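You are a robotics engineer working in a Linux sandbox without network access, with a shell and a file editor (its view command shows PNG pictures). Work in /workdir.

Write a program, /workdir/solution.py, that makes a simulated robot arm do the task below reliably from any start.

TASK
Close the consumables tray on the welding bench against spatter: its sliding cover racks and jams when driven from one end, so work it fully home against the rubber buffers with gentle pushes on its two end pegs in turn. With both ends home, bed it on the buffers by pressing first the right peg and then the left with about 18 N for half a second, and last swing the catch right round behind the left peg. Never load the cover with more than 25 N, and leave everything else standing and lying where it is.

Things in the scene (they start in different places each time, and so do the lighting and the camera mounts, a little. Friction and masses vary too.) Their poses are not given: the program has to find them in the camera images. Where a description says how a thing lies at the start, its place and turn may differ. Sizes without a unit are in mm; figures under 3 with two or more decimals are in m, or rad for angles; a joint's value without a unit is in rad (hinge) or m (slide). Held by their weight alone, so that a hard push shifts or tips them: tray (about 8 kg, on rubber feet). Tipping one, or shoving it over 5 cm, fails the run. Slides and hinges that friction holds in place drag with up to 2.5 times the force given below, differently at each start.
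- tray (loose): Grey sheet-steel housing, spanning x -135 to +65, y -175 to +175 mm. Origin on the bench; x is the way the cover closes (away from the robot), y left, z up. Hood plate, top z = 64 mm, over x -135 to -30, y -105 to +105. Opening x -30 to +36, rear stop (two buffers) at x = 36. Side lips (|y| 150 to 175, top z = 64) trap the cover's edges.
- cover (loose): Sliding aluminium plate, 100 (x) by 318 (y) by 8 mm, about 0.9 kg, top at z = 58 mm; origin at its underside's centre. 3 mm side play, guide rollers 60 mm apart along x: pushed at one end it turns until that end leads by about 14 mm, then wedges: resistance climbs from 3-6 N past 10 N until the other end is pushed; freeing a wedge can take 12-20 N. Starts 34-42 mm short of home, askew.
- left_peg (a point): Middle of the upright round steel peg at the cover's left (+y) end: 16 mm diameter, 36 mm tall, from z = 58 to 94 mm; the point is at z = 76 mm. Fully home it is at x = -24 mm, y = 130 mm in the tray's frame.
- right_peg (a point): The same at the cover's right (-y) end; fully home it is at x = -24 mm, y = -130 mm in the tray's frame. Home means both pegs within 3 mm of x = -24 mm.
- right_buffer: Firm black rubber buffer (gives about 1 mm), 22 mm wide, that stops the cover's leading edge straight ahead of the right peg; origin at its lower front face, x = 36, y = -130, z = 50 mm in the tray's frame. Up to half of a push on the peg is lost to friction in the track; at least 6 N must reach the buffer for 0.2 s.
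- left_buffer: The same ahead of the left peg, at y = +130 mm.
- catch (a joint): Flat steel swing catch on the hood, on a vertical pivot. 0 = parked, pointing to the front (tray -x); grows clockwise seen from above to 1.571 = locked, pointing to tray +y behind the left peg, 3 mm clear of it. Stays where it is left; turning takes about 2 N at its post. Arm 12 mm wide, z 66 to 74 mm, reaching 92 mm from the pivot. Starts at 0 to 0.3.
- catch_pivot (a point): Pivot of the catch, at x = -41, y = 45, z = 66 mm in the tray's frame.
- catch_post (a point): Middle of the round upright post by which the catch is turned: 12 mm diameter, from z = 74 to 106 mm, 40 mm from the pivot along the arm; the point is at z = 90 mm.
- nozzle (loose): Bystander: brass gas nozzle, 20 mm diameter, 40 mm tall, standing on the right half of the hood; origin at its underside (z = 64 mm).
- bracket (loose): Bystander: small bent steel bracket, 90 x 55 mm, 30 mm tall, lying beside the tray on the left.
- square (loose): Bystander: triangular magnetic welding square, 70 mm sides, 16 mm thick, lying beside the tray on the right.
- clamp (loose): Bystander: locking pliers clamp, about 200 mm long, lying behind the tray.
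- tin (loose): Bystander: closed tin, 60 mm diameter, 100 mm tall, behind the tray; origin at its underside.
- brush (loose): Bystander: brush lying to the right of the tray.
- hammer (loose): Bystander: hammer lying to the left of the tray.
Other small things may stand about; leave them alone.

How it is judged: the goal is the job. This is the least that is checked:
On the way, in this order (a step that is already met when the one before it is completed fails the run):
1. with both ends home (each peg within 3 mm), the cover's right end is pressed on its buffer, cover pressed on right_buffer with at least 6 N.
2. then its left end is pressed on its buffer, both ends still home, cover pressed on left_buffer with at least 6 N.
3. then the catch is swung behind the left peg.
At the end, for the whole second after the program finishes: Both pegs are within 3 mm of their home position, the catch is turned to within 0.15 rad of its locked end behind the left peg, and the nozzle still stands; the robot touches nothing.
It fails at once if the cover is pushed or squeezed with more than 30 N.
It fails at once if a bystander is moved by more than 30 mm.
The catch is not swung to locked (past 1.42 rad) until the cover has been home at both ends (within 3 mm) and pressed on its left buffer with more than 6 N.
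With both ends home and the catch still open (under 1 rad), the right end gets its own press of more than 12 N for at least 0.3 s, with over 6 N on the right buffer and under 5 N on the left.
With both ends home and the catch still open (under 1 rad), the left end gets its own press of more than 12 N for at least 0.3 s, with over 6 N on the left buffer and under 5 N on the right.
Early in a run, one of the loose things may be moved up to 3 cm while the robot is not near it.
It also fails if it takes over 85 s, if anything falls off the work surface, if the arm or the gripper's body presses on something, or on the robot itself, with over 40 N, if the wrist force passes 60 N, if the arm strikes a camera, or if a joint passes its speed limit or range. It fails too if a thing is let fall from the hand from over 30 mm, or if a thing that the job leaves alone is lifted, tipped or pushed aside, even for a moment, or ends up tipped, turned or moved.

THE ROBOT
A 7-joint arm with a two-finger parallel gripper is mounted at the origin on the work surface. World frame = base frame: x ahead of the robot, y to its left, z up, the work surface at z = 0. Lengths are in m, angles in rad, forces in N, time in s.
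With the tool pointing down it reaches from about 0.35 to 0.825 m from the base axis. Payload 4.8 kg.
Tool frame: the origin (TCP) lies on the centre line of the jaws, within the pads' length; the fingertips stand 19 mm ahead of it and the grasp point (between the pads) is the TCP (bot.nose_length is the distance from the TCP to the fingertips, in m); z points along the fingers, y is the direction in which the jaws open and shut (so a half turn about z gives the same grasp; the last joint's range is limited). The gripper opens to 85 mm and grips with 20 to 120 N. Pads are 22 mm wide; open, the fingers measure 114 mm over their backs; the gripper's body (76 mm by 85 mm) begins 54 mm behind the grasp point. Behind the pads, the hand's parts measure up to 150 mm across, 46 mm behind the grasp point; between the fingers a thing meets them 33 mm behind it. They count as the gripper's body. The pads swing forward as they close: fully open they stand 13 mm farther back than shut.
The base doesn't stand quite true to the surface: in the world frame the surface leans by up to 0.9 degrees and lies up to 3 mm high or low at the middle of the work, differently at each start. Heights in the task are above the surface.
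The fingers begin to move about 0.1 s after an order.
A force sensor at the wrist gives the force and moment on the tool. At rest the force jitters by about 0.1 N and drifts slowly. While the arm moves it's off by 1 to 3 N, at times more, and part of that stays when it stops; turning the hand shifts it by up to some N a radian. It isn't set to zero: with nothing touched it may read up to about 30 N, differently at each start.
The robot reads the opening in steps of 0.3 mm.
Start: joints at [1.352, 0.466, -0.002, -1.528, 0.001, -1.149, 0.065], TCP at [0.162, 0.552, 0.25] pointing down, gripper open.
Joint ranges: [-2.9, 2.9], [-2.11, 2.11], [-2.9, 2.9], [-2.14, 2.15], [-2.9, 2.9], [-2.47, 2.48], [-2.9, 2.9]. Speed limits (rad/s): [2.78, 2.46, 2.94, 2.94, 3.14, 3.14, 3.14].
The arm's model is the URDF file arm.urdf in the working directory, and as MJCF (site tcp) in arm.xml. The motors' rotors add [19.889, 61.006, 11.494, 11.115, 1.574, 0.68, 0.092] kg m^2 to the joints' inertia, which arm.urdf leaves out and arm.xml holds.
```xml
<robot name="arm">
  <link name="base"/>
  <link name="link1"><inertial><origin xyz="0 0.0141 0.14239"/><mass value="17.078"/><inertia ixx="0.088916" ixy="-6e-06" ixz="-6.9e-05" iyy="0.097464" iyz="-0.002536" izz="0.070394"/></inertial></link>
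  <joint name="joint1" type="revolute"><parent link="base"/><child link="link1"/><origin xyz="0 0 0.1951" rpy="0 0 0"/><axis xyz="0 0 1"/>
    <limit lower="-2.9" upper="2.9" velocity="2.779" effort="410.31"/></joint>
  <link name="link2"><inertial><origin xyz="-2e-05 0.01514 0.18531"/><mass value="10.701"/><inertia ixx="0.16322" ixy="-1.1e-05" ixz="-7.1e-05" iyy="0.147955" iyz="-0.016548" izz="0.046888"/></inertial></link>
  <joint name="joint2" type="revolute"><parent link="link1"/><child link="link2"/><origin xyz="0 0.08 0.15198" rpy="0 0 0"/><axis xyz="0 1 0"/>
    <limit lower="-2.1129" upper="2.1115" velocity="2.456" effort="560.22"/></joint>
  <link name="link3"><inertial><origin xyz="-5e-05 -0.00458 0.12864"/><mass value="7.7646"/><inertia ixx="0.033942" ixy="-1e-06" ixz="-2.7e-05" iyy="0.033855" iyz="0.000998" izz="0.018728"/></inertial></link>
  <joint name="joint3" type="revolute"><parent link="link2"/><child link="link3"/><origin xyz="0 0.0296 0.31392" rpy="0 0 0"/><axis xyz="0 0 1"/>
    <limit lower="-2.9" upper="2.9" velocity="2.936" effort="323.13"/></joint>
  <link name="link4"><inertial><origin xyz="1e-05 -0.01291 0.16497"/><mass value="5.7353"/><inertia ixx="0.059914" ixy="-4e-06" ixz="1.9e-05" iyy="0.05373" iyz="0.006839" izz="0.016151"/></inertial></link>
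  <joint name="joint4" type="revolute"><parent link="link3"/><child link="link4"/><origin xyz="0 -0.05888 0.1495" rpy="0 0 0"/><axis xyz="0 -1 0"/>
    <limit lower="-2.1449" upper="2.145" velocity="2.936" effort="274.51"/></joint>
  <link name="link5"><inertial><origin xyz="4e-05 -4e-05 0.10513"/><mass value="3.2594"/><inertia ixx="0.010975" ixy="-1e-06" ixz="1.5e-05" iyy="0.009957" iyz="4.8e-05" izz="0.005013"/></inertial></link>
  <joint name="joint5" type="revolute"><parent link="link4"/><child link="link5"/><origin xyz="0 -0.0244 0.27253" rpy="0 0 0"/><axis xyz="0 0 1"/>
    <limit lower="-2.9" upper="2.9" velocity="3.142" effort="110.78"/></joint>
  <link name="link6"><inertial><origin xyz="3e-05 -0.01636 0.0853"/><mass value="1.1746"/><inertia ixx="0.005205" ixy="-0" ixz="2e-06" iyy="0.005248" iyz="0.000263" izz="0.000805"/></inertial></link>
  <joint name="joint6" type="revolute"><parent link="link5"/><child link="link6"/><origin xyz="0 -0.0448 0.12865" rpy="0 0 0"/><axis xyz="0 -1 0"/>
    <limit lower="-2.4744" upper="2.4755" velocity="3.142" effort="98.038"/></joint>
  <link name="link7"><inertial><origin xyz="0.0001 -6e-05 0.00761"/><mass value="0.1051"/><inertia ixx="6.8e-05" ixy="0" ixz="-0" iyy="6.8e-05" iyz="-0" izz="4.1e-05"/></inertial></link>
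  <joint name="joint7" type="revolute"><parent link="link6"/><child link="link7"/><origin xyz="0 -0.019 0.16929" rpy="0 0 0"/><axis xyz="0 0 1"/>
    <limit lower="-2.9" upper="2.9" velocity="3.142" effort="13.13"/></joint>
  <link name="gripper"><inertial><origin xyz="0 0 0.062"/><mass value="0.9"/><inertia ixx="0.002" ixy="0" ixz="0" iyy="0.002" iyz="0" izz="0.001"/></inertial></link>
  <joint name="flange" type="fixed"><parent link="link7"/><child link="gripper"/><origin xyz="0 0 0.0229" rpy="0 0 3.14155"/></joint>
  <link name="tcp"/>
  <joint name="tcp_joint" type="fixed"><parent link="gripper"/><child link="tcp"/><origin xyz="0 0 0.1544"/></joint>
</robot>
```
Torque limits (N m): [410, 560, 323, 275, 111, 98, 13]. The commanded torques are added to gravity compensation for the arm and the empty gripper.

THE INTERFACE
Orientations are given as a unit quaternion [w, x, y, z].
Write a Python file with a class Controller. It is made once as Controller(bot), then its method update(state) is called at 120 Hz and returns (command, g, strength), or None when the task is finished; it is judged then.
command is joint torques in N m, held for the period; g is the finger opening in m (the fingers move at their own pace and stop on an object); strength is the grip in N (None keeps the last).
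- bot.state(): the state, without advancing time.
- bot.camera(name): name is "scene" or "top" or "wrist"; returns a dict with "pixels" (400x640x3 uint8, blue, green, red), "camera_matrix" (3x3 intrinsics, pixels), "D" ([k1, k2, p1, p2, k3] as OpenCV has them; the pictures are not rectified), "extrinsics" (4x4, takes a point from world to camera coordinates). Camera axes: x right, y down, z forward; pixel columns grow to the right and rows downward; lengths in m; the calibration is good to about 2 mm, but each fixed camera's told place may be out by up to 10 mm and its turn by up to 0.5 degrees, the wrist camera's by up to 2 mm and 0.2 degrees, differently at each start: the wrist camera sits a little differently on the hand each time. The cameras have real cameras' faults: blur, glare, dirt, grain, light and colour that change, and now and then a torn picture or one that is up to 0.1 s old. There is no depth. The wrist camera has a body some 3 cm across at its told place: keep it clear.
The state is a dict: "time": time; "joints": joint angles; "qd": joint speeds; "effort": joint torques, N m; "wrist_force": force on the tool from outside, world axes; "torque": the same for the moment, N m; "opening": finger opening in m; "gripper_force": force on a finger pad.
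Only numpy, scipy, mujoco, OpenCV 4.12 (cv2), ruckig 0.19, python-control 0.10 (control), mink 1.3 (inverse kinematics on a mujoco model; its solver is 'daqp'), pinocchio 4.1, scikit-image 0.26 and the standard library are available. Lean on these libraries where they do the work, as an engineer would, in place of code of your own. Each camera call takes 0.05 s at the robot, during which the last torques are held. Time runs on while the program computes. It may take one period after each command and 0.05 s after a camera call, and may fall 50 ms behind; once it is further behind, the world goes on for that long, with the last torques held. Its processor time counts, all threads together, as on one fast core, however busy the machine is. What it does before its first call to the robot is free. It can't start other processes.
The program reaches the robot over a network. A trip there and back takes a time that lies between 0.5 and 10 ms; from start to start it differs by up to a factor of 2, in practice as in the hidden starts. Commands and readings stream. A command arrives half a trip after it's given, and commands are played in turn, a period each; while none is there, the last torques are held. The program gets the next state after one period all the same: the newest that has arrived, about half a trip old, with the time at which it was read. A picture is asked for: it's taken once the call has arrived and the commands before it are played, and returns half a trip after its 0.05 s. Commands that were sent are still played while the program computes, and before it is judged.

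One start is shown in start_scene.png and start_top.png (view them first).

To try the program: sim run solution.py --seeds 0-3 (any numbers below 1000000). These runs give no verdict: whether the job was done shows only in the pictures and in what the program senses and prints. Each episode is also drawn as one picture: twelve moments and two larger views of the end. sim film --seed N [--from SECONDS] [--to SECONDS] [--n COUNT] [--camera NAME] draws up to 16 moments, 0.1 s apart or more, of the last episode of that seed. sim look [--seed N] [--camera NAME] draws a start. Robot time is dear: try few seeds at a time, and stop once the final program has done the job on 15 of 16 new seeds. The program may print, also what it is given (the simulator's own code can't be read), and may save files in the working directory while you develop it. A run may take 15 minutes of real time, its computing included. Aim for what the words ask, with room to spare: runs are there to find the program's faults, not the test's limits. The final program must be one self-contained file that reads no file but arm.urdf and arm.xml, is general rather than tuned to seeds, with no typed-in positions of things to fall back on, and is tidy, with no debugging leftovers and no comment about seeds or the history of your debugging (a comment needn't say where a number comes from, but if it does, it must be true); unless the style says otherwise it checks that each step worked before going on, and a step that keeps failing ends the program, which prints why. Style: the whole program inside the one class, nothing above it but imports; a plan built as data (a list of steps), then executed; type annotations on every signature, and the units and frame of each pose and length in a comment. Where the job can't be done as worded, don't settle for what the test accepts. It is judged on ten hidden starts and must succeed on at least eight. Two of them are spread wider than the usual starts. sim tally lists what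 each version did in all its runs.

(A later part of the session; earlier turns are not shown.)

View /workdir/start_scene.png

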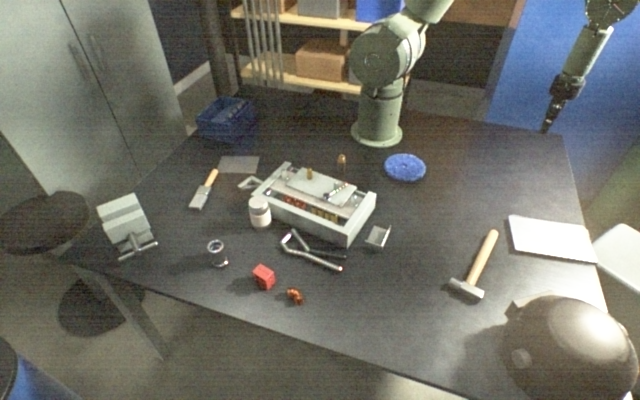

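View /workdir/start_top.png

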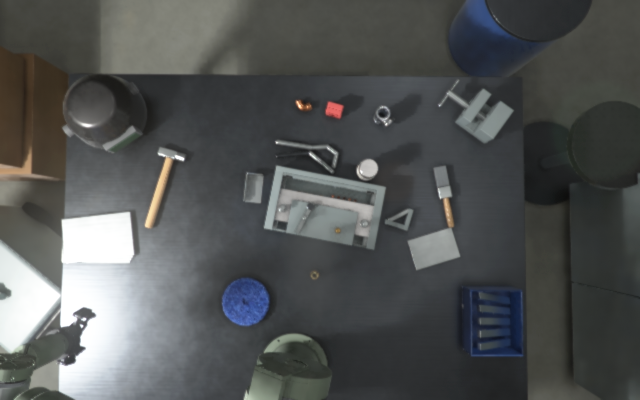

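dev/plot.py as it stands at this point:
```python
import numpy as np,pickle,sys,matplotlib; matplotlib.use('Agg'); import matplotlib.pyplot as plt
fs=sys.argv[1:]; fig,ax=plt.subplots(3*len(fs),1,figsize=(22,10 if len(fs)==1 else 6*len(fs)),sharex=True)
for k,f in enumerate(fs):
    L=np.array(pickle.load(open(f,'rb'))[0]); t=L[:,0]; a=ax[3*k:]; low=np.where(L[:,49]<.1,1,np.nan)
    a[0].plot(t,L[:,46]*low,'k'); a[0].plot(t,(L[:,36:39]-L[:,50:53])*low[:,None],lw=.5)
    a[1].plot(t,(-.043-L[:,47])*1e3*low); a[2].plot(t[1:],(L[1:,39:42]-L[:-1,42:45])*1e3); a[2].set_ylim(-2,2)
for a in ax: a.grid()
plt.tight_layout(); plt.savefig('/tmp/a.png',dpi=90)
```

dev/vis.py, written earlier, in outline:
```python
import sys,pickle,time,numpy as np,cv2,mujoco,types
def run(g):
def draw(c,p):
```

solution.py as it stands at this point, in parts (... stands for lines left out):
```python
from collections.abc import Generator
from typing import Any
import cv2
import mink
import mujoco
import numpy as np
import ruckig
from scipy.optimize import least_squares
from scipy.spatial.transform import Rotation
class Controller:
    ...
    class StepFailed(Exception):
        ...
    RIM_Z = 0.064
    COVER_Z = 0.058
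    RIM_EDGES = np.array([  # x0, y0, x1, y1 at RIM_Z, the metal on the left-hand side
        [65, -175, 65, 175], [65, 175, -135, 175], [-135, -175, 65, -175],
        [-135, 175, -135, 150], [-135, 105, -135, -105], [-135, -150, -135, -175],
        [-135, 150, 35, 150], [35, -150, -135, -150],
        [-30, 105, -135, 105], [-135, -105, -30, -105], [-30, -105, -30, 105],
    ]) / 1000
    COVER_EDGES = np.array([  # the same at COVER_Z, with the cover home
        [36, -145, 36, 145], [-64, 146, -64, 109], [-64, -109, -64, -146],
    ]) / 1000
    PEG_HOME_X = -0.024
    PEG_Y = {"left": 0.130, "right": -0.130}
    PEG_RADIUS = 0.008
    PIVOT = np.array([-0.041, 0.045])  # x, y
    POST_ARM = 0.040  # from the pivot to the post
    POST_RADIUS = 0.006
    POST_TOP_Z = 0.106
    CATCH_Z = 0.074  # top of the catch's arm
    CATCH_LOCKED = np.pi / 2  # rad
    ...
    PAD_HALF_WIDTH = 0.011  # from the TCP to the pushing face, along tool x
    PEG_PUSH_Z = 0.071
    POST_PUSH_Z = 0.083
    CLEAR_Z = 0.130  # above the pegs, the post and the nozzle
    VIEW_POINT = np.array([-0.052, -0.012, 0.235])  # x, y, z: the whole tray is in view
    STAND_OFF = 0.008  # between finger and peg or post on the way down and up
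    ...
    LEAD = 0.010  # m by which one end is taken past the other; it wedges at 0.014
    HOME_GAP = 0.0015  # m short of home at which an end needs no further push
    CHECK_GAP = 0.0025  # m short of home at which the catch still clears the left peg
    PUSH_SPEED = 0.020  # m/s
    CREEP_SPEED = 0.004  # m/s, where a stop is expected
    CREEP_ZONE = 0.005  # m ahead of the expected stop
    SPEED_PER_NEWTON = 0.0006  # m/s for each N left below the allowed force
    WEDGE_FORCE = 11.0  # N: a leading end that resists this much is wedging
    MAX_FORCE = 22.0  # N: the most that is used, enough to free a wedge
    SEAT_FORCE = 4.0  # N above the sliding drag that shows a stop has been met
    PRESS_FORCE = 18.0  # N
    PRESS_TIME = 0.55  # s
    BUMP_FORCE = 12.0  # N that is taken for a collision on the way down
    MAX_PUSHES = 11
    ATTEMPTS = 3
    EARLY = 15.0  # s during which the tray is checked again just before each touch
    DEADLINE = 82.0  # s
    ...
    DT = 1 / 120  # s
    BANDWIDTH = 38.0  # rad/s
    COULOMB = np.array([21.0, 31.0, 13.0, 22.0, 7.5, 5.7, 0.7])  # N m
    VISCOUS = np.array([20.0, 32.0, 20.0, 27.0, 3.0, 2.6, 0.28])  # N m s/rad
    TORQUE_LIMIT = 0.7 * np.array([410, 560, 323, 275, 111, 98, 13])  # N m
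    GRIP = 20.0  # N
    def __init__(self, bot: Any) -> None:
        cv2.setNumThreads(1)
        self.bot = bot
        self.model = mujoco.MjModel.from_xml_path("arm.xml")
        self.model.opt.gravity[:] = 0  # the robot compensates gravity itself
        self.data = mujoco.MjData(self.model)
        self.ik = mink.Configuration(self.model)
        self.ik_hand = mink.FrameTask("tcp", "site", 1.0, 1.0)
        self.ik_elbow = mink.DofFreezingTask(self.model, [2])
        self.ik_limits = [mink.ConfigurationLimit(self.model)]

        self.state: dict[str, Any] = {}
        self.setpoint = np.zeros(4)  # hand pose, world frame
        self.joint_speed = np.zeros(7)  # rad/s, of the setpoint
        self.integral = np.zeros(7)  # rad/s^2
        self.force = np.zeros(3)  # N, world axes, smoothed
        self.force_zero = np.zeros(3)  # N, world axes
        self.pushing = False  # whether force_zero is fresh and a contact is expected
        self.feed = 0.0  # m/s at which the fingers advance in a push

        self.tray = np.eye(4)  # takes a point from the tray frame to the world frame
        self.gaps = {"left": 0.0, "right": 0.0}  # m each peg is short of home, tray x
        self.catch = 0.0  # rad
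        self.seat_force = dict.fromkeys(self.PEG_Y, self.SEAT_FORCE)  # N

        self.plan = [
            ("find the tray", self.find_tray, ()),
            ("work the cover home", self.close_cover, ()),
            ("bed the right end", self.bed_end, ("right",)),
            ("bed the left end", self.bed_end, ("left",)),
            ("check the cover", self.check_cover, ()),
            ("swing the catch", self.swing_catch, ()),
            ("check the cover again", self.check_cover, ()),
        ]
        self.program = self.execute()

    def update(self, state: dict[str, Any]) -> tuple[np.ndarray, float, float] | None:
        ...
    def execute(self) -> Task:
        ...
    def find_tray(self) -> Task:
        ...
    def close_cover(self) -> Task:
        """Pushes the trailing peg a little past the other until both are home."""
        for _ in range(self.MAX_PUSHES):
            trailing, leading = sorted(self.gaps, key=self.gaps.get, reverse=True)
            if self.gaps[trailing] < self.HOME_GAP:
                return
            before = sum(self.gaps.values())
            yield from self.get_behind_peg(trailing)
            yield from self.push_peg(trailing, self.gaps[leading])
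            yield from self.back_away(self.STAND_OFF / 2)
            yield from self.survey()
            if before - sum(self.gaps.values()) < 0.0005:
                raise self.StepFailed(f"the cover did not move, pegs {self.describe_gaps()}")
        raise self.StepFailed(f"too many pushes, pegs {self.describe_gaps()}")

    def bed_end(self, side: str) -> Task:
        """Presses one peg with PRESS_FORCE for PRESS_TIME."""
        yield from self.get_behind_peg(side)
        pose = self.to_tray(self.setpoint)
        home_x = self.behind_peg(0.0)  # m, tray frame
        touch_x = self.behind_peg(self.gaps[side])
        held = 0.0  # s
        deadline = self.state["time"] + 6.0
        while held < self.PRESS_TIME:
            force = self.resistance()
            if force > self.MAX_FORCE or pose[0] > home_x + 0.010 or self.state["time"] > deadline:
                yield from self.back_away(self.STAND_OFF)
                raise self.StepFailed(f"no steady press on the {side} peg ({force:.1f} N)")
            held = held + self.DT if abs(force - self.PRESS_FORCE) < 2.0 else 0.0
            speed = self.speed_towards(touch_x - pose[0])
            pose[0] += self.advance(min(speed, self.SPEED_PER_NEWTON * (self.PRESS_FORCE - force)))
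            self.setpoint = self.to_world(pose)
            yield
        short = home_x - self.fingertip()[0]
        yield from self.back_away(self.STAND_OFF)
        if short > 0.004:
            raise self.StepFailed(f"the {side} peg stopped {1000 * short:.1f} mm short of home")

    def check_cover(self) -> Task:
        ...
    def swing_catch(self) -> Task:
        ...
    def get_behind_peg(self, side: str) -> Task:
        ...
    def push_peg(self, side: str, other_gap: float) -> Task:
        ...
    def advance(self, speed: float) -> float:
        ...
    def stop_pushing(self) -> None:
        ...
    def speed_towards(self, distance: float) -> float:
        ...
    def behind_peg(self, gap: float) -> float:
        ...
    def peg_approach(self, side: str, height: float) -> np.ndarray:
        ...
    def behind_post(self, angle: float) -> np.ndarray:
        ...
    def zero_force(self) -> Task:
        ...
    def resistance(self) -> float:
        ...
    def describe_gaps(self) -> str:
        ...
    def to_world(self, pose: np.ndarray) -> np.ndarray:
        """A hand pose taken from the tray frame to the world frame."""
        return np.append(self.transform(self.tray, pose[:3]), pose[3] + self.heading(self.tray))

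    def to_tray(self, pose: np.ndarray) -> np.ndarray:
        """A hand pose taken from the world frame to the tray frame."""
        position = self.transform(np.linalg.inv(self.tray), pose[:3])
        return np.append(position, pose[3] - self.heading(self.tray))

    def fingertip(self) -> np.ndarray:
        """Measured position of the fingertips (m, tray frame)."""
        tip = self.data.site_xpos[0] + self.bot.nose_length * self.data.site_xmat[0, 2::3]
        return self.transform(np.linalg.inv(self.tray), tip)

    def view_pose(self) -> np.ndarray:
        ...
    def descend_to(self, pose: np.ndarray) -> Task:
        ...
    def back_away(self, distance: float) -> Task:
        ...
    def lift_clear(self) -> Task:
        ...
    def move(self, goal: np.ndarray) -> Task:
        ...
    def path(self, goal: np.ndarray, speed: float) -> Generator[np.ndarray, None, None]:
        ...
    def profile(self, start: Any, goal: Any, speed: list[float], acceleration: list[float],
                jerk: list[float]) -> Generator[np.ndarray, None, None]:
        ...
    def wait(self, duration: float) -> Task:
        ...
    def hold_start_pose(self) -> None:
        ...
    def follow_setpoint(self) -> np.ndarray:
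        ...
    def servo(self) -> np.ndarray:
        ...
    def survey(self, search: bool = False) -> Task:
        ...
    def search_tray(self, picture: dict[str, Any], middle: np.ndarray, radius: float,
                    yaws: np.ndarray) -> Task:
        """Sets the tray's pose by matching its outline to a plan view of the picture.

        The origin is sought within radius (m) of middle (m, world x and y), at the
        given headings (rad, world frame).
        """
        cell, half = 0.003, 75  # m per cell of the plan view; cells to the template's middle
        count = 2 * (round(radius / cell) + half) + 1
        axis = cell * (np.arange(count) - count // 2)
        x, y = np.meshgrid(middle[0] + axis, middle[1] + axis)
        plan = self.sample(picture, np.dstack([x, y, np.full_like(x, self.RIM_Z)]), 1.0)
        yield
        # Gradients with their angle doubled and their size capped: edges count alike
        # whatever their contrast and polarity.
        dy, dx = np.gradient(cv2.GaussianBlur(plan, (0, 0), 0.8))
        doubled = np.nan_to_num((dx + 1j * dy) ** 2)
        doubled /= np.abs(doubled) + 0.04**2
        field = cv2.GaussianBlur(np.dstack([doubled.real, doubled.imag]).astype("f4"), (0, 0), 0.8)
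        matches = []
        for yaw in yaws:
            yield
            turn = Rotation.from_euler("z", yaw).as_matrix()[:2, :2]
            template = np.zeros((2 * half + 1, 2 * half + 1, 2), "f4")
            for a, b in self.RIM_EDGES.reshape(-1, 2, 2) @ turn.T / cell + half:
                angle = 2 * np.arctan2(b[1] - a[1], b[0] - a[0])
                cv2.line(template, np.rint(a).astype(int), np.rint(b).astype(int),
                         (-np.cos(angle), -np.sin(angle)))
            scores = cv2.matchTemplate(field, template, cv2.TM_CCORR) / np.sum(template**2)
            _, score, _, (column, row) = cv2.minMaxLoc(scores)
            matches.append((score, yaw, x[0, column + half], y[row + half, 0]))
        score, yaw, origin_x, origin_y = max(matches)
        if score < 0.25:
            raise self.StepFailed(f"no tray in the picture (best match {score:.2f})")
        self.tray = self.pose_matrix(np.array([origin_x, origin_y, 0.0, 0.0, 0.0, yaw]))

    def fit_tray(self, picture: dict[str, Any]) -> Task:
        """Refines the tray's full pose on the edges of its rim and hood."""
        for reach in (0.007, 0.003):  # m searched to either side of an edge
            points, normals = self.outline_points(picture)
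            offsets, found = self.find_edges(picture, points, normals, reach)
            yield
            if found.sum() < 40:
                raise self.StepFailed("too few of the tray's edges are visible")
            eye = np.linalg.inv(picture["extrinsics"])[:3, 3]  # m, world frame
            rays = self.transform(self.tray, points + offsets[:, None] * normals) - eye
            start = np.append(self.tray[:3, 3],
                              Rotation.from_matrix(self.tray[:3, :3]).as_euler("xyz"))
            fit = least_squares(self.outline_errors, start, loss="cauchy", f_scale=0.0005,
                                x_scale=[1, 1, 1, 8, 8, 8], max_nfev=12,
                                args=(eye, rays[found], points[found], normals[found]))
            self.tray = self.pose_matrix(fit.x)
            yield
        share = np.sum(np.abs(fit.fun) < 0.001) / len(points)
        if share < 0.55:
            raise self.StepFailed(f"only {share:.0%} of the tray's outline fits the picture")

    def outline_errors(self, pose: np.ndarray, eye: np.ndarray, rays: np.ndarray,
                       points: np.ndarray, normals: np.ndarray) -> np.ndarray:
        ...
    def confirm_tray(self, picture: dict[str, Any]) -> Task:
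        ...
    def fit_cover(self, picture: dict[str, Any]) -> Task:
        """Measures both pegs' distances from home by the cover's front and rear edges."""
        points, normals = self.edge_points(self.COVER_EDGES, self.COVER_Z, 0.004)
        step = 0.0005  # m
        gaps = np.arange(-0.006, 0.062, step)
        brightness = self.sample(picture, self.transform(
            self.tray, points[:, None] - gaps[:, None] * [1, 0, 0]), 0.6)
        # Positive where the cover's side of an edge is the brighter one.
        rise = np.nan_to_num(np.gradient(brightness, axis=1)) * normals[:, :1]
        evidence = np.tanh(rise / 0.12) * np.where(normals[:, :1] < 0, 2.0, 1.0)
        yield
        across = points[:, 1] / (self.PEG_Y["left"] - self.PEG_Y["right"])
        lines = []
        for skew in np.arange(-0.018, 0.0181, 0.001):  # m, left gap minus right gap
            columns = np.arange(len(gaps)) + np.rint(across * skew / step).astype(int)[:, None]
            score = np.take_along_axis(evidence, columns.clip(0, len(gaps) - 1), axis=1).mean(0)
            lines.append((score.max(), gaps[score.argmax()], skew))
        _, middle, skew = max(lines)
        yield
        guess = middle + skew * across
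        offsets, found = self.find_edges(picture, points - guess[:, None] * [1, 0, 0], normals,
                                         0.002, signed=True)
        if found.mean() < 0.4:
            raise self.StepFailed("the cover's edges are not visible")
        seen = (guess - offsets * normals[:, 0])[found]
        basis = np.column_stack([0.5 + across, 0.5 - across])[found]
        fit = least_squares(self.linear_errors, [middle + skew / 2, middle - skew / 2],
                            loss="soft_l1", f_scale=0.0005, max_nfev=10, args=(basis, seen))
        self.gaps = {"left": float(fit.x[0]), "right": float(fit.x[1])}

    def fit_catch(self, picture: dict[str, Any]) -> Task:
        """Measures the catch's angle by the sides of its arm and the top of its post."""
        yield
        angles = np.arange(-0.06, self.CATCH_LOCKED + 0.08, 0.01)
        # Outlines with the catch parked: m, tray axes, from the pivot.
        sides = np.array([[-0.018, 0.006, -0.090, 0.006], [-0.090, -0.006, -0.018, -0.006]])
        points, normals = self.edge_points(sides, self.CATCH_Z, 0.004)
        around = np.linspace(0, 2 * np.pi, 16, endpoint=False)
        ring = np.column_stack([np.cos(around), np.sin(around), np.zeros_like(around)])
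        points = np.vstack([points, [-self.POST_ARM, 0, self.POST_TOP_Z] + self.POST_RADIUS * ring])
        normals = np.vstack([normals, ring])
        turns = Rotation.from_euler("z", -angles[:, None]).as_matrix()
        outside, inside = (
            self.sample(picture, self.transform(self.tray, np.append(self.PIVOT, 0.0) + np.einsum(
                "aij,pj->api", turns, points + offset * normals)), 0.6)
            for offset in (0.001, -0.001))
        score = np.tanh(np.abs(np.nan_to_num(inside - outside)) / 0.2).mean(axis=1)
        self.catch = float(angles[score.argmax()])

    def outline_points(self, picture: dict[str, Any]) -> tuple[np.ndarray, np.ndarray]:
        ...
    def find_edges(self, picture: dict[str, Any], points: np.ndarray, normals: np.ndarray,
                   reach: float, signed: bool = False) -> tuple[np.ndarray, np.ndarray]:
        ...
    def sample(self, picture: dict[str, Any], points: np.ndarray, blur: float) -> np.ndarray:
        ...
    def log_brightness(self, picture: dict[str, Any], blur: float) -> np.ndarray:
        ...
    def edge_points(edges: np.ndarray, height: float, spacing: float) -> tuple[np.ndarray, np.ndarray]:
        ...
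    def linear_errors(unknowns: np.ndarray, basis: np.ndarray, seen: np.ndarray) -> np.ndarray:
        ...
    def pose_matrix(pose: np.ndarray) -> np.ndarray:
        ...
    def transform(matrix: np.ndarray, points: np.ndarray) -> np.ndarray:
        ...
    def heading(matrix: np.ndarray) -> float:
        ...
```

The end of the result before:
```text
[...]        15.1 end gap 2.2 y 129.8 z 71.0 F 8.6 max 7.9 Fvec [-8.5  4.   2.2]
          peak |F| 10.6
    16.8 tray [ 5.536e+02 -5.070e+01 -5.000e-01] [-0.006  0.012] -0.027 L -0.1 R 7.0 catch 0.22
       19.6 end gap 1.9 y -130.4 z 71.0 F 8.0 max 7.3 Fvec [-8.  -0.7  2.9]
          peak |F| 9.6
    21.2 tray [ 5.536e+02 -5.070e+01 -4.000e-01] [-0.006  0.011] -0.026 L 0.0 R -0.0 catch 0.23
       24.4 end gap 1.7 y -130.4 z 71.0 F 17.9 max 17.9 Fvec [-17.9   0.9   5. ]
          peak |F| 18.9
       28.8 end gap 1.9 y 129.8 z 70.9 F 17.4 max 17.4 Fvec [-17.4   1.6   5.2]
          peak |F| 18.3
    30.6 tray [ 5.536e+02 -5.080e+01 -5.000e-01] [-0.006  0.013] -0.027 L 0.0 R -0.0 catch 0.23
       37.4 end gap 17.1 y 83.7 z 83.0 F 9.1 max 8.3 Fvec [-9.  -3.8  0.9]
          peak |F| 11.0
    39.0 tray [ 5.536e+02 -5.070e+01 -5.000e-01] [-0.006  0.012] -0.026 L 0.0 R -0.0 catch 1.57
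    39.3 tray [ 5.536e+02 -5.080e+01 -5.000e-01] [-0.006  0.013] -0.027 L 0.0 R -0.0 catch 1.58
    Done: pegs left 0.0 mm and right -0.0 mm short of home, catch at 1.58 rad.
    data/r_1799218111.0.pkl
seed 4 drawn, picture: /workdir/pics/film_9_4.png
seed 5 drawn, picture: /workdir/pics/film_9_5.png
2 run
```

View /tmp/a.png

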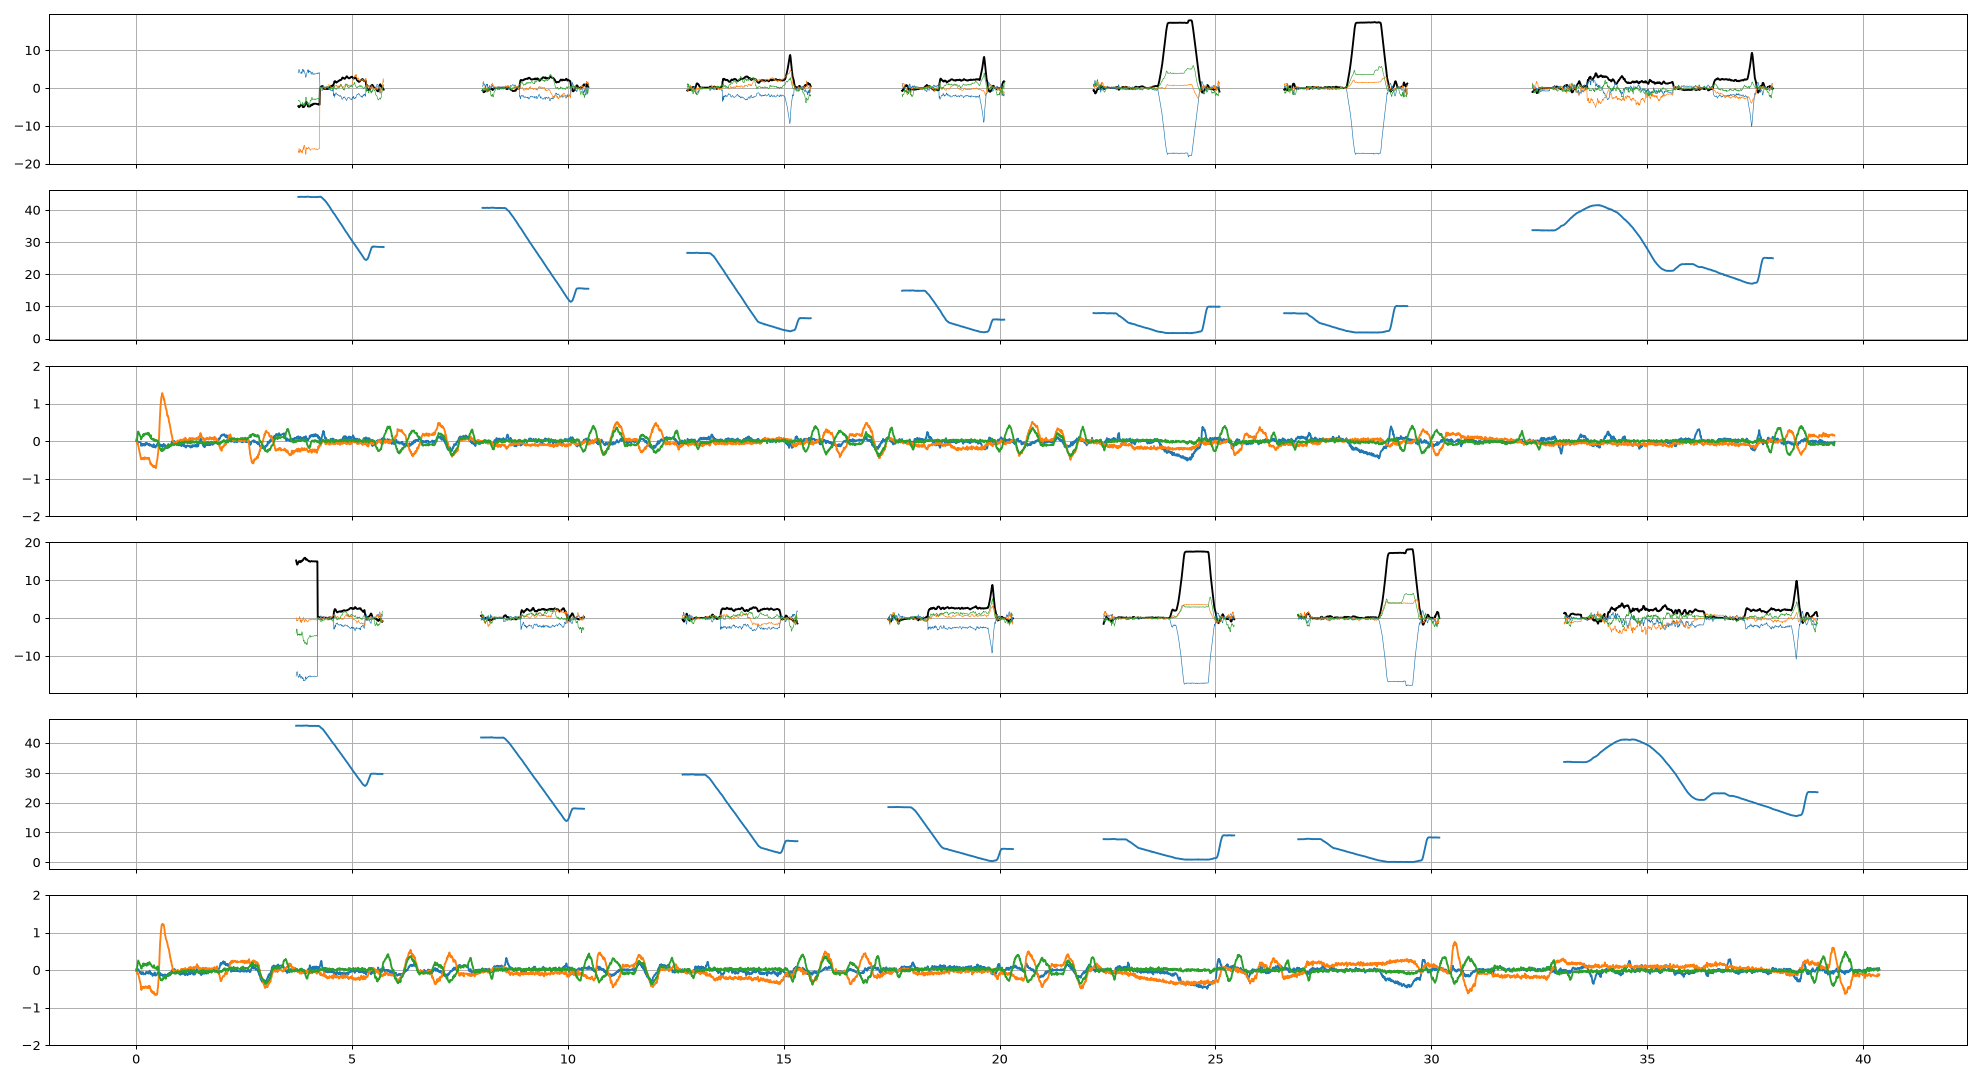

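```bash
cd /workdir; python - <<'E'
s=open('solution.py').read()
def rep(a,b,n=1):
    global s
    assert s.count(a)==n,(a,s.count(a)); s=s.replace(a,b)
rep("""        self.catch = 0.0  # rad
""","""        self.catch = 0.0  # rad
        self.touch_offset = np.zeros(3)  # m, tray axes: where things are felt less where seen
""")
rep("""            before = sum(self.gaps.values())
""","""            before = dict(self.gaps)
""")
rep("""            yield from self.back_away(self.STAND_OFF / 2)
            yield from self.survey()
            if before - sum(self.gaps.values()) < 0.0005:
                raise self.StepFailed(f"the cover did not move, pegs {self.describe_gaps()}")
""","""            felt_x = self.fingertip()[0]  # m, tray frame
            yield from self.back_away(self.STAND_OFF / 2)
            yield from self.survey()
            if before[trailing] - self.gaps[trailing] < 0.0005:
                raise self.StepFailed(f"the cover did not move, pegs {self.describe_gaps()}")
            # The peg stays where the finger left it, which shows the camera's error along x.
            error = felt_x - self.behind_peg(self.gaps[trailing])
            self.touch_offset[0] = np.clip(self.touch_offset[0] + 0.8 * error, -0.004, 0.004)
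""")
rep("""        return np.append(self.transform(self.tray, pose[:3]), pose[3] + self.heading(self.tray))
""","""        position = self.transform(self.tray, pose[:3] + self.touch_offset)
        return np.append(position, pose[3] + self.heading(self.tray))
""")
rep("""np.linalg.inv(self.tray), pose[:3])
""","""np.linalg.inv(self.tray), pose[:3]) - self.touch_offset
""")
rep("""np.linalg.inv(self.tray), tip)
""","""np.linalg.inv(self.tray), tip) - self.touch_offset
""")
rep("if short > 0.004:","if short > self.CHECK_GAP:")
open('solution.py','w').write(s)
E
cat solution.py dev/tail.py - > dev/stress.py <<'E'
_L=Controller
class Controller(_L):
    LEAD=0.024; WEDGE_FORCE=17.
    def find_tray(s):
        yield from super().find_tray()
        s.tray=s.tray.copy(); s.tray[:2,3]+=[0.02,-0.022]
E
sim run dev/stress.py --seeds 6-7;  python dev/plot.py $(ls data/r_*|tail -2)
```

View /tmp/a.png

```text
seed 6: ran (41.64 s)
  peaks (forces smoothed over 0.04 s; joint_speed as a share of its limit): {'wrist_N': 20.12, 'joint_speed': 0.55}
  printed:
    2.6 tray [582.  -48.    4.6] [-0.013 -0.   ] -0.062 L 33.1 R 34.2 catch 0.13
    Looking again: the tray is not where it was.
    4.4 tray [582.  -48.    4.5] [-0.014 -0.   ] -0.061 L 33.6 R 33.8 catch 0.13
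       7.7 end gap 10.6 y -130.1 z 71.0 F 17.0 max 16.9 Fvec [-17.6  -9.3   3.4]
          peak |F| 20.5
    9.3 tray [582.1 -47.9   4.9] [-0.012  0.001] -0.061 L 30.0 R 9.8 catch 0.14
       14.2 end gap -0.6 y 129.9 z 71.0 F 8.1 max 11.3 Fvec [-7.8  4.6  2. ]
          peak |F| 13.4
    15.8 tray [582.  -47.9   4.8] [-0.012 -0.   ] -0.062 L -0.1 R 6.1 catch 0.13
       19.1 end gap 0.0 y -130.1 z 71.0 F 8.1 max 7.4 Fvec [-8.1 -0.5  1.8]
          peak |F| 9.3
    20.7 tray [582.2 -47.9   4.8] [-0.011  0.   ] -0.062 L 0.0 R -0.2 catch 0.13
       24.3 end gap -0.4 y -130.2 z 71.0 F 18.0 max 18.1 Fvec [-18.    1.    4.3]
          peak |F| 18.8
       29.3 end gap -0.7 y 130.1 z 70.9 F 17.3 max 17.4 Fvec [-17.2   1.4   4.3]
          peak |F| 17.9
    31.1 tray [582.1 -47.9   4.8] [-0.012 -0.   ] -0.061 L -0.0 R -0.2 catch 0.13
       38.4 end gap 14.5 y 84.9 z 83.0 F 9.2 max 8.5 Fvec [-9.2 -0.6  1.7]
          peak |F| 10.4
    40.0 tray [582.2 -47.9   4.8] [-0.011 -0.   ] -0.062 L 0.0 R -0.2 catch 1.58
    40.3 tray [582.1 -47.9   4.8] [-0.012  0.   ] -0.061 L -0.1 R -0.2 catch 1.58
    Done: pegs left -0.1 mm and right -0.2 mm short of home, catch at 1.58 rad.
    data/r_1799218355.2.pkl
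seed 7: ran (41.95 s)
  peaks (forces smoothed over 0.04 s; joint_speed as a share of its limit): {'wrist_N': 20.76, 'joint_speed': 0.55}
  printed:
    2.4 tray [517.4  16.4   3.3] [0.001 0.01 ] -0.135 L 40.7 R 37.8 catch 0.21
    Looking again: the tray is not where it was.
    4.3 tray [517.4  16.4   3.3] [-0.001  0.009] -0.134 L 40.7 R 37.4 catch 0.21
       8.0 end gap 14.0 y 129.9 z 71.0 F 17.0 max 16.9 Fvec [-15.4  13.    6.1]
          peak |F| 21.2
    9.6 tray [517.5  16.5   3.4] [0.001 0.008] -0.134 L 13.9 R 34.6 catch 0.20
       14.3 end gap 0.9 y -130.7 z 71.0 F 8.5 max 10.5 Fvec [-8.7 -1.3  1.8]
          peak |F| 11.8
    15.9 tray [517.5  16.5   3.4] [0.    0.009] -0.135 L 9.9 R 0.2 catch 0.20
       19.6 end gap -0.7 y 129.9 z 71.0 F 8.1 max 7.3 Fvec [-7.8  2.4  3.1]
          peak |F| 9.9
    21.3 tray [517.4  16.5   3.3] [-0.001  0.01 ] -0.134 L 0.1 R -0.1 catch 0.21
       24.8 end gap 0.4 y -130.3 z 71.0 F 17.5 max 17.6 Fvec [-17.4   2.1   3. ]
          peak |F| 17.9
       29.7 end gap -0.4 y 129.7 z 71.0 F 17.8 max 17.9 Fvec [-17.6   2.9   3.5]
          peak |F| 18.4
    31.5 tray [517.5  16.5   3.3] [0.    0.008] -0.135 L 0.1 R -0.1 catch 0.20
       38.7 end gap 15.0 y 84.6 z 83.0 F 9.5 max 8.9 Fvec [-9.4  1.2  2.5]
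          peak |F| 10.8
    40.3 tray [517.5  16.5   3.3] [-0.     0.008] -0.134 L 0.0 R -0.0 catch 1.59
    40.6 tray [517.5  16.5   3.3] [-0.     0.008] -0.134 L 0.0 R -0.0 catch 1.59
    Done: pegs left 0.0 mm and right -0.0 mm short of home, catch at 1.59 rad.
    data/r_1799218354.7.pkl
seed 6 drawn, picture: /workdir/pics/film_11_6.png
seed 7 drawn, picture: /workdir/pics/film_11_7.png
2 run
```

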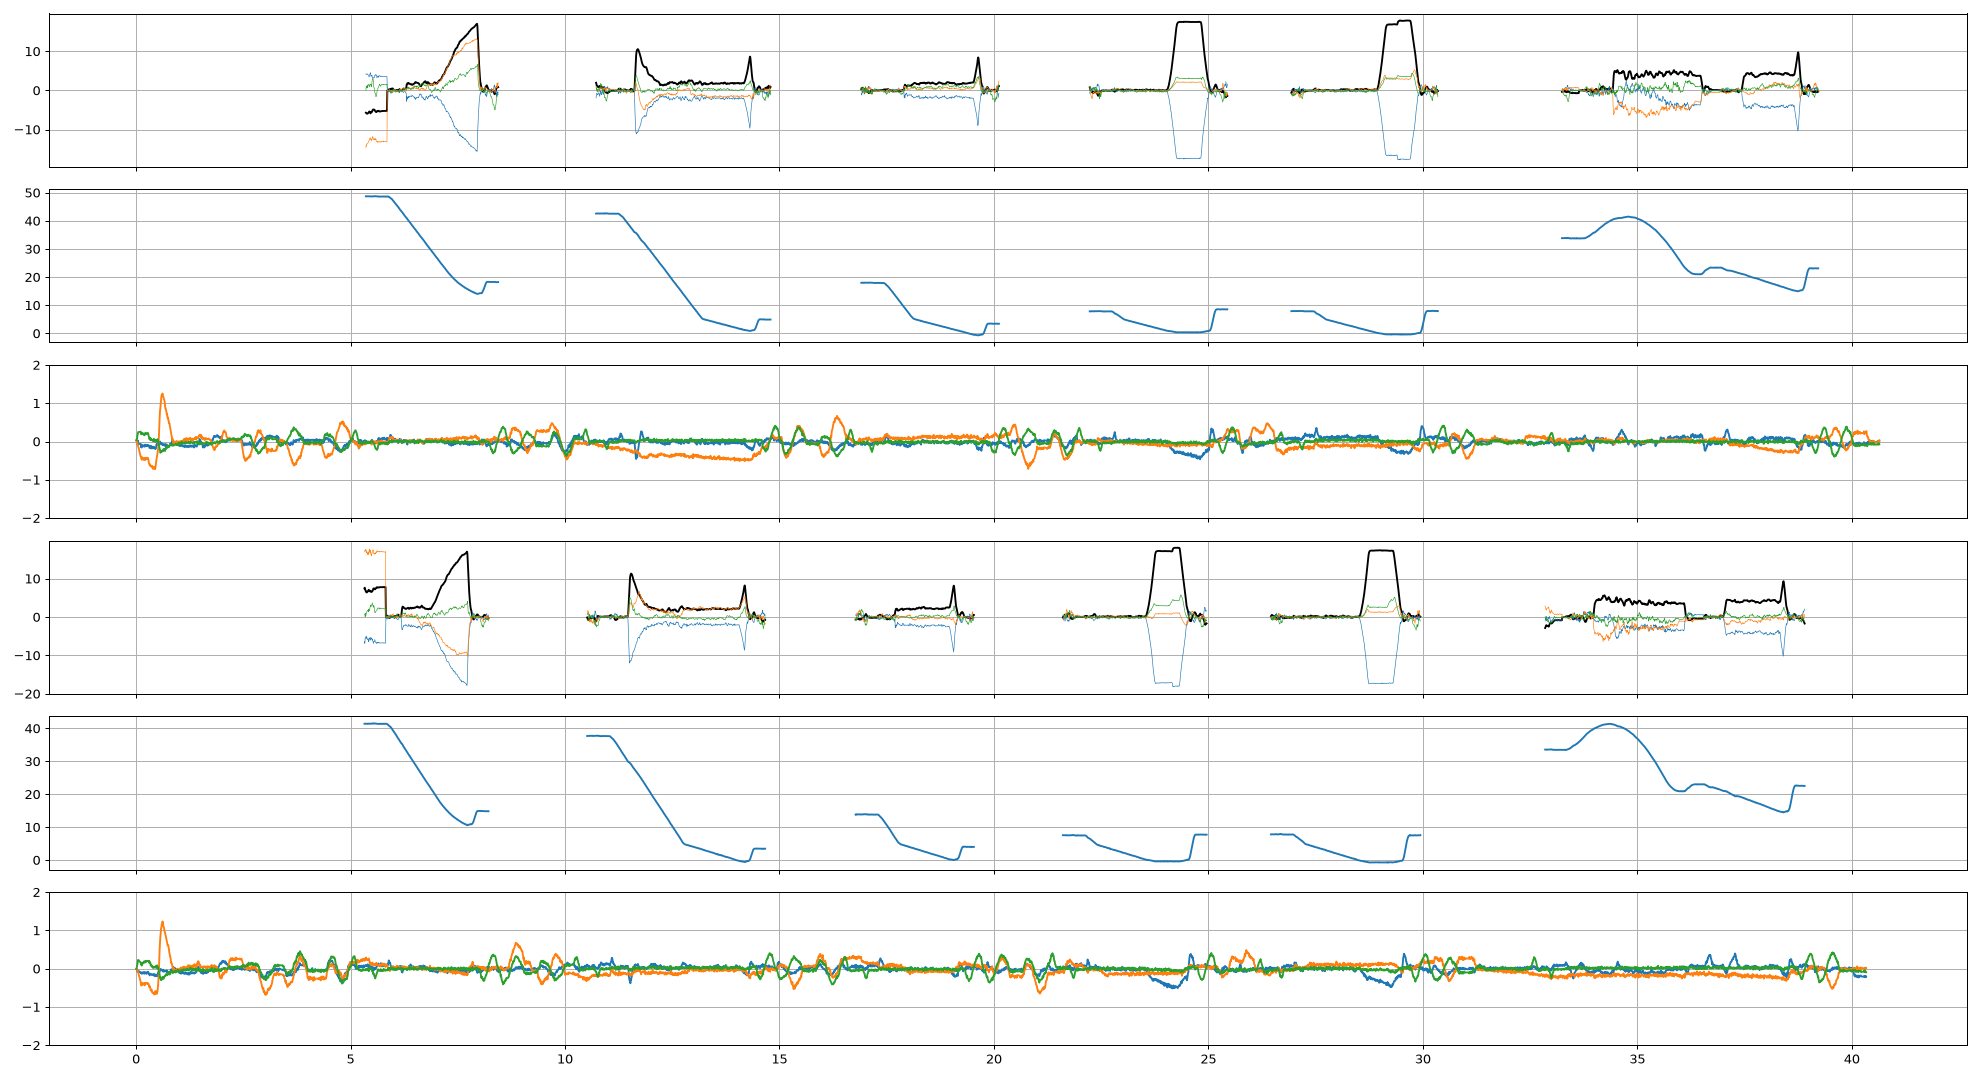

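```bash
cd /workdir; sed -i 's/np.arange(-0.018, 0.0181, 0.001)/np.arange(-0.024, 0.0241, 0.001)/' solution.py; cat > dev/margin.py <<'E'
import sys,glob,pickle,types,numpy as np,cv2,mujoco
sys.path.insert(0,'dev'); import vis
src=open('solution.py').read().replace("        if share < 0.55:","        self.share=share\n        if share < 0.55:").replace("        if found.mean() < 0.4:","        self.cf=found.mean()\n        if found.mean() < 0.4:").replace("        if score < 0.25:","        self.ms=score\n        if score < 0.25:").replace("        self.catch = float(angles","        self.cm=(score.max(),score[abs(angles-angles[score.argmax()])>.25].max())\n        self.catch = float(angles")
ns={}; exec(src,ns); C=ns['Controller']; vis.Controller=C
rng=np.random.default_rng(0); ims=[]
def degrade(p,k):
    x=p['pixels'].astype('f4')
    if k==1: x=cv2.GaussianBlur(x,(0,0),1.5)*.5+rng.normal(0,5,x.shape)
    if k==2:
        Y,X=np.mgrid[:400,:640]; c=rng.uniform([150,50],[500,250]); x=x*1.4+170*np.exp(-((X-c[0])**2+(Y-c[1])**2)/2/110**2)[...,None]
    return dict(p,pixels=x.clip(0,255).astype('u1'))
for f in sys.argv[1:]:
    log,sh=pickle.load(open(f,'rb')); c=C(types.SimpleNamespace(nose_length=.019)); print(f)
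    for k in range(3):
        c.data.qpos[:]=sh[0]['q']; mujoco.mj_forward(c.model,c.data)
        vis.run(c.search_tray(degrade(sh[0],k),np.array([.6,0]),.27,np.arange(-.9,.91,.04))); top=c.ms; t0=c.tray[:2,3]; R=[]; fails=0; G=[]
        for i,p0 in enumerate(sh[1:]):
            p=degrade(p0,k); c.data.qpos[:]=p['q']; mujoco.mj_forward(c.model,c.data)
            if c.data.site_xpos[0,2]<.2: continue
            r=''
            if i==0: r=vis.run(c.search_tray(p,c.tray[:2,3],.07,c.heading(c.tray)+np.arange(-.15,.151,.025))); ws=c.ms
            r+=vis.run(c.fit_tray(p))+vis.run(c.fit_cover(p))+vis.run(c.fit_catch(p)); fails+='FAIL' in r
            R.append([c.share,c.cf,c.cm[0]-c.cm[1]]); G.append([c.gaps['left']*1e3,c.gaps['right']*1e3,c.catch,*c.tray[:3,3]*1e3])
            if k==0 and i in(0,len(sh)-2): ims.append(cv2.resize(vis.draw(c,p)[:600,160:1200],None,fx=.5,fy=.5,interpolation=3))
        if k==0: G0=np.array(G)
        print('  ',k,'top %.2f'%top,np.round((t0-c.tray[:2,3])*1e3),'wrist %.2f'%ws,'min share/cover/catchmargin',np.round(np.min(R,0),2),'fails',fails,'dev',np.round(abs(G-G0).max(0),2))
while len(ims)%4: ims.append(ims[0]*0)
cv2.imwrite('/tmp/a.png',np.vstack([np.hstack(ims[i:i+4]) for i in range(0,len(ims),4)]))
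E
python dev/margin.py data/r_*
```

View /tmp/a.png

```text
data/r_1799217548.3.pkl
   0 top 0.59 [-5. 16.] wrist 0.59 min share/cover/catchmargin [0.99 0.97 0.32] fails 0 dev [0. 0. 0. 0. 0. 0.]
   1 top 0.51 [-5. 16.] wrist 0.57 min share/cover/catchmargin [0.92 0.91 0.26] fails 0 dev [0.32 0.47 0.02 0.2  0.06 0.51]
   2 top 0.16 [-0.  0.] wrist 0.50 min share/cover/catchmargin [0.9  0.9  0.09] fails 0 dev [0.15 0.07 0.01 0.13 0.05 0.08]
data/r_1799217810.0.pkl
   0 top 0.60 [ 1. -9.] wrist 0.59 min share/cover/catchmargin [0.93 0.99 0.32] fails 0 dev [0. 0. 0. 0. 0. 0.]
   1 top 0.53 [ 1. -9.] wrist 0.61 min share/cover/catchmargin [0.88 0.98 0.19] fails 0 dev [0.26 0.21 0.02 0.08 0.14 0.71]
   2 top 0.20 [-0. -0.] wrist 0.49 min share/cover/catchmargin [0.88 0.82 0.04] fails 0 dev [0.66 0.27 0.01 0.18 0.25 0.49]
data/r_1799217815.7.pkl
   0 top 0.58 [13.  3.] wrist 0.59 min share/cover/catchmargin [0.96 0.99 0.26] fails 0 dev [0. 0. 0. 0. 0. 0.]
   1 top 0.52 [13.  6.] wrist 0.58 min share/cover/catchmargin [0.91 0.97 0.15] fails 0 dev [0.28 0.15 0.01 0.11 0.09 0.58]
   2 top 0.30 [13.  3.] wrist 0.42 min share/cover/catchmargin [0.79 0.46 0.01] fails 0 dev [0.86 0.39 0.04 0.25 0.43 0.99]
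data/r_1799218111.0.pkl
   0 top 0.61 [-2.  3.] wrist 0.62 min share/cover/catchmargin [0.96 0.99 0.28] fails 0 dev [0. 0. 0. 0. 0. 0.]
   1 top 0.55 [-2.  3.] wrist 0.61 min share/cover/catchmargin [0.9  0.96 0.21] fails 0 dev [0.27 0.27 0.01 0.08 0.09 0.56]
   2 top 0.27 [-5. -0.] wrist 0.57 min share/cover/catchmargin [0.94 0.9  0.12] fails 0 dev [0.23 0.34 0.01 0.1  0.04 0.16]
data/r_1799218115.2.pkl
   0 top 0.63 [-6.  2.] wrist 0.41 min share/cover/catchmargin [0.91 1.   0.35] fails 0 dev [0. 0. 0. 0. 0. 0.]
   1 top 0.56 [-6.  2.] wrist 0.40 min share/cover/catchmargin [0.87 1.   0.18] fails 0 dev [0.32 0.61 0.05 0.08 0.07 0.67]
   2 top 0.43 [-9.  2.] wrist 0.27 min share/cover/catchmargin [0.79 0.93 0.15] fails 0 dev [0.59 0.41 0.02 0.25 0.24 0.66]
data/r_1799218354.7.pkl
   0 top 0.61 [ 2. -5.] wrist 0.58 min share/cover/catchmargin [0.94 1.   0.39] fails 0 dev [0. 0. 0. 0. 0. 0.]
   1 top 0.54 [ 2. -5.] wrist 0.56 min share/cover/catchmargin [0.82 0.98 0.2 ] fails 0 dev [0.3  0.32 0.03 0.1  0.19 0.54]
   2 top 0.17 [-0.  0.] wrist 0.46 min share/cover/catchmargin [0.73 0.73 0.1 ] fails 0 dev [1.96 0.26 0.02 0.29 0.44 1.06]
data/r_1799218355.2.pkl
   0 top 0.67 [-0. -6.] wrist 0.56 min share/cover/catchmargin [0.95 0.99 0.42] fails 0 dev [0. 0. 0. 0. 0. 0.]
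   1 top 0.60 [-0. -6.] wrist 0.54 min share/cover/catchmargin [0.83 0.98 0.26] fails 0 dev [0.33 0.21 0.03 0.12 0.03 0.54]
   2 top 0.60 [-3. -6.] wrist 0.46 min share/cover/catchmargin [0.79 0.96 0.15] fails 0 dev [0.6  0.18 0.01 0.17 0.19 0.2 ]
```

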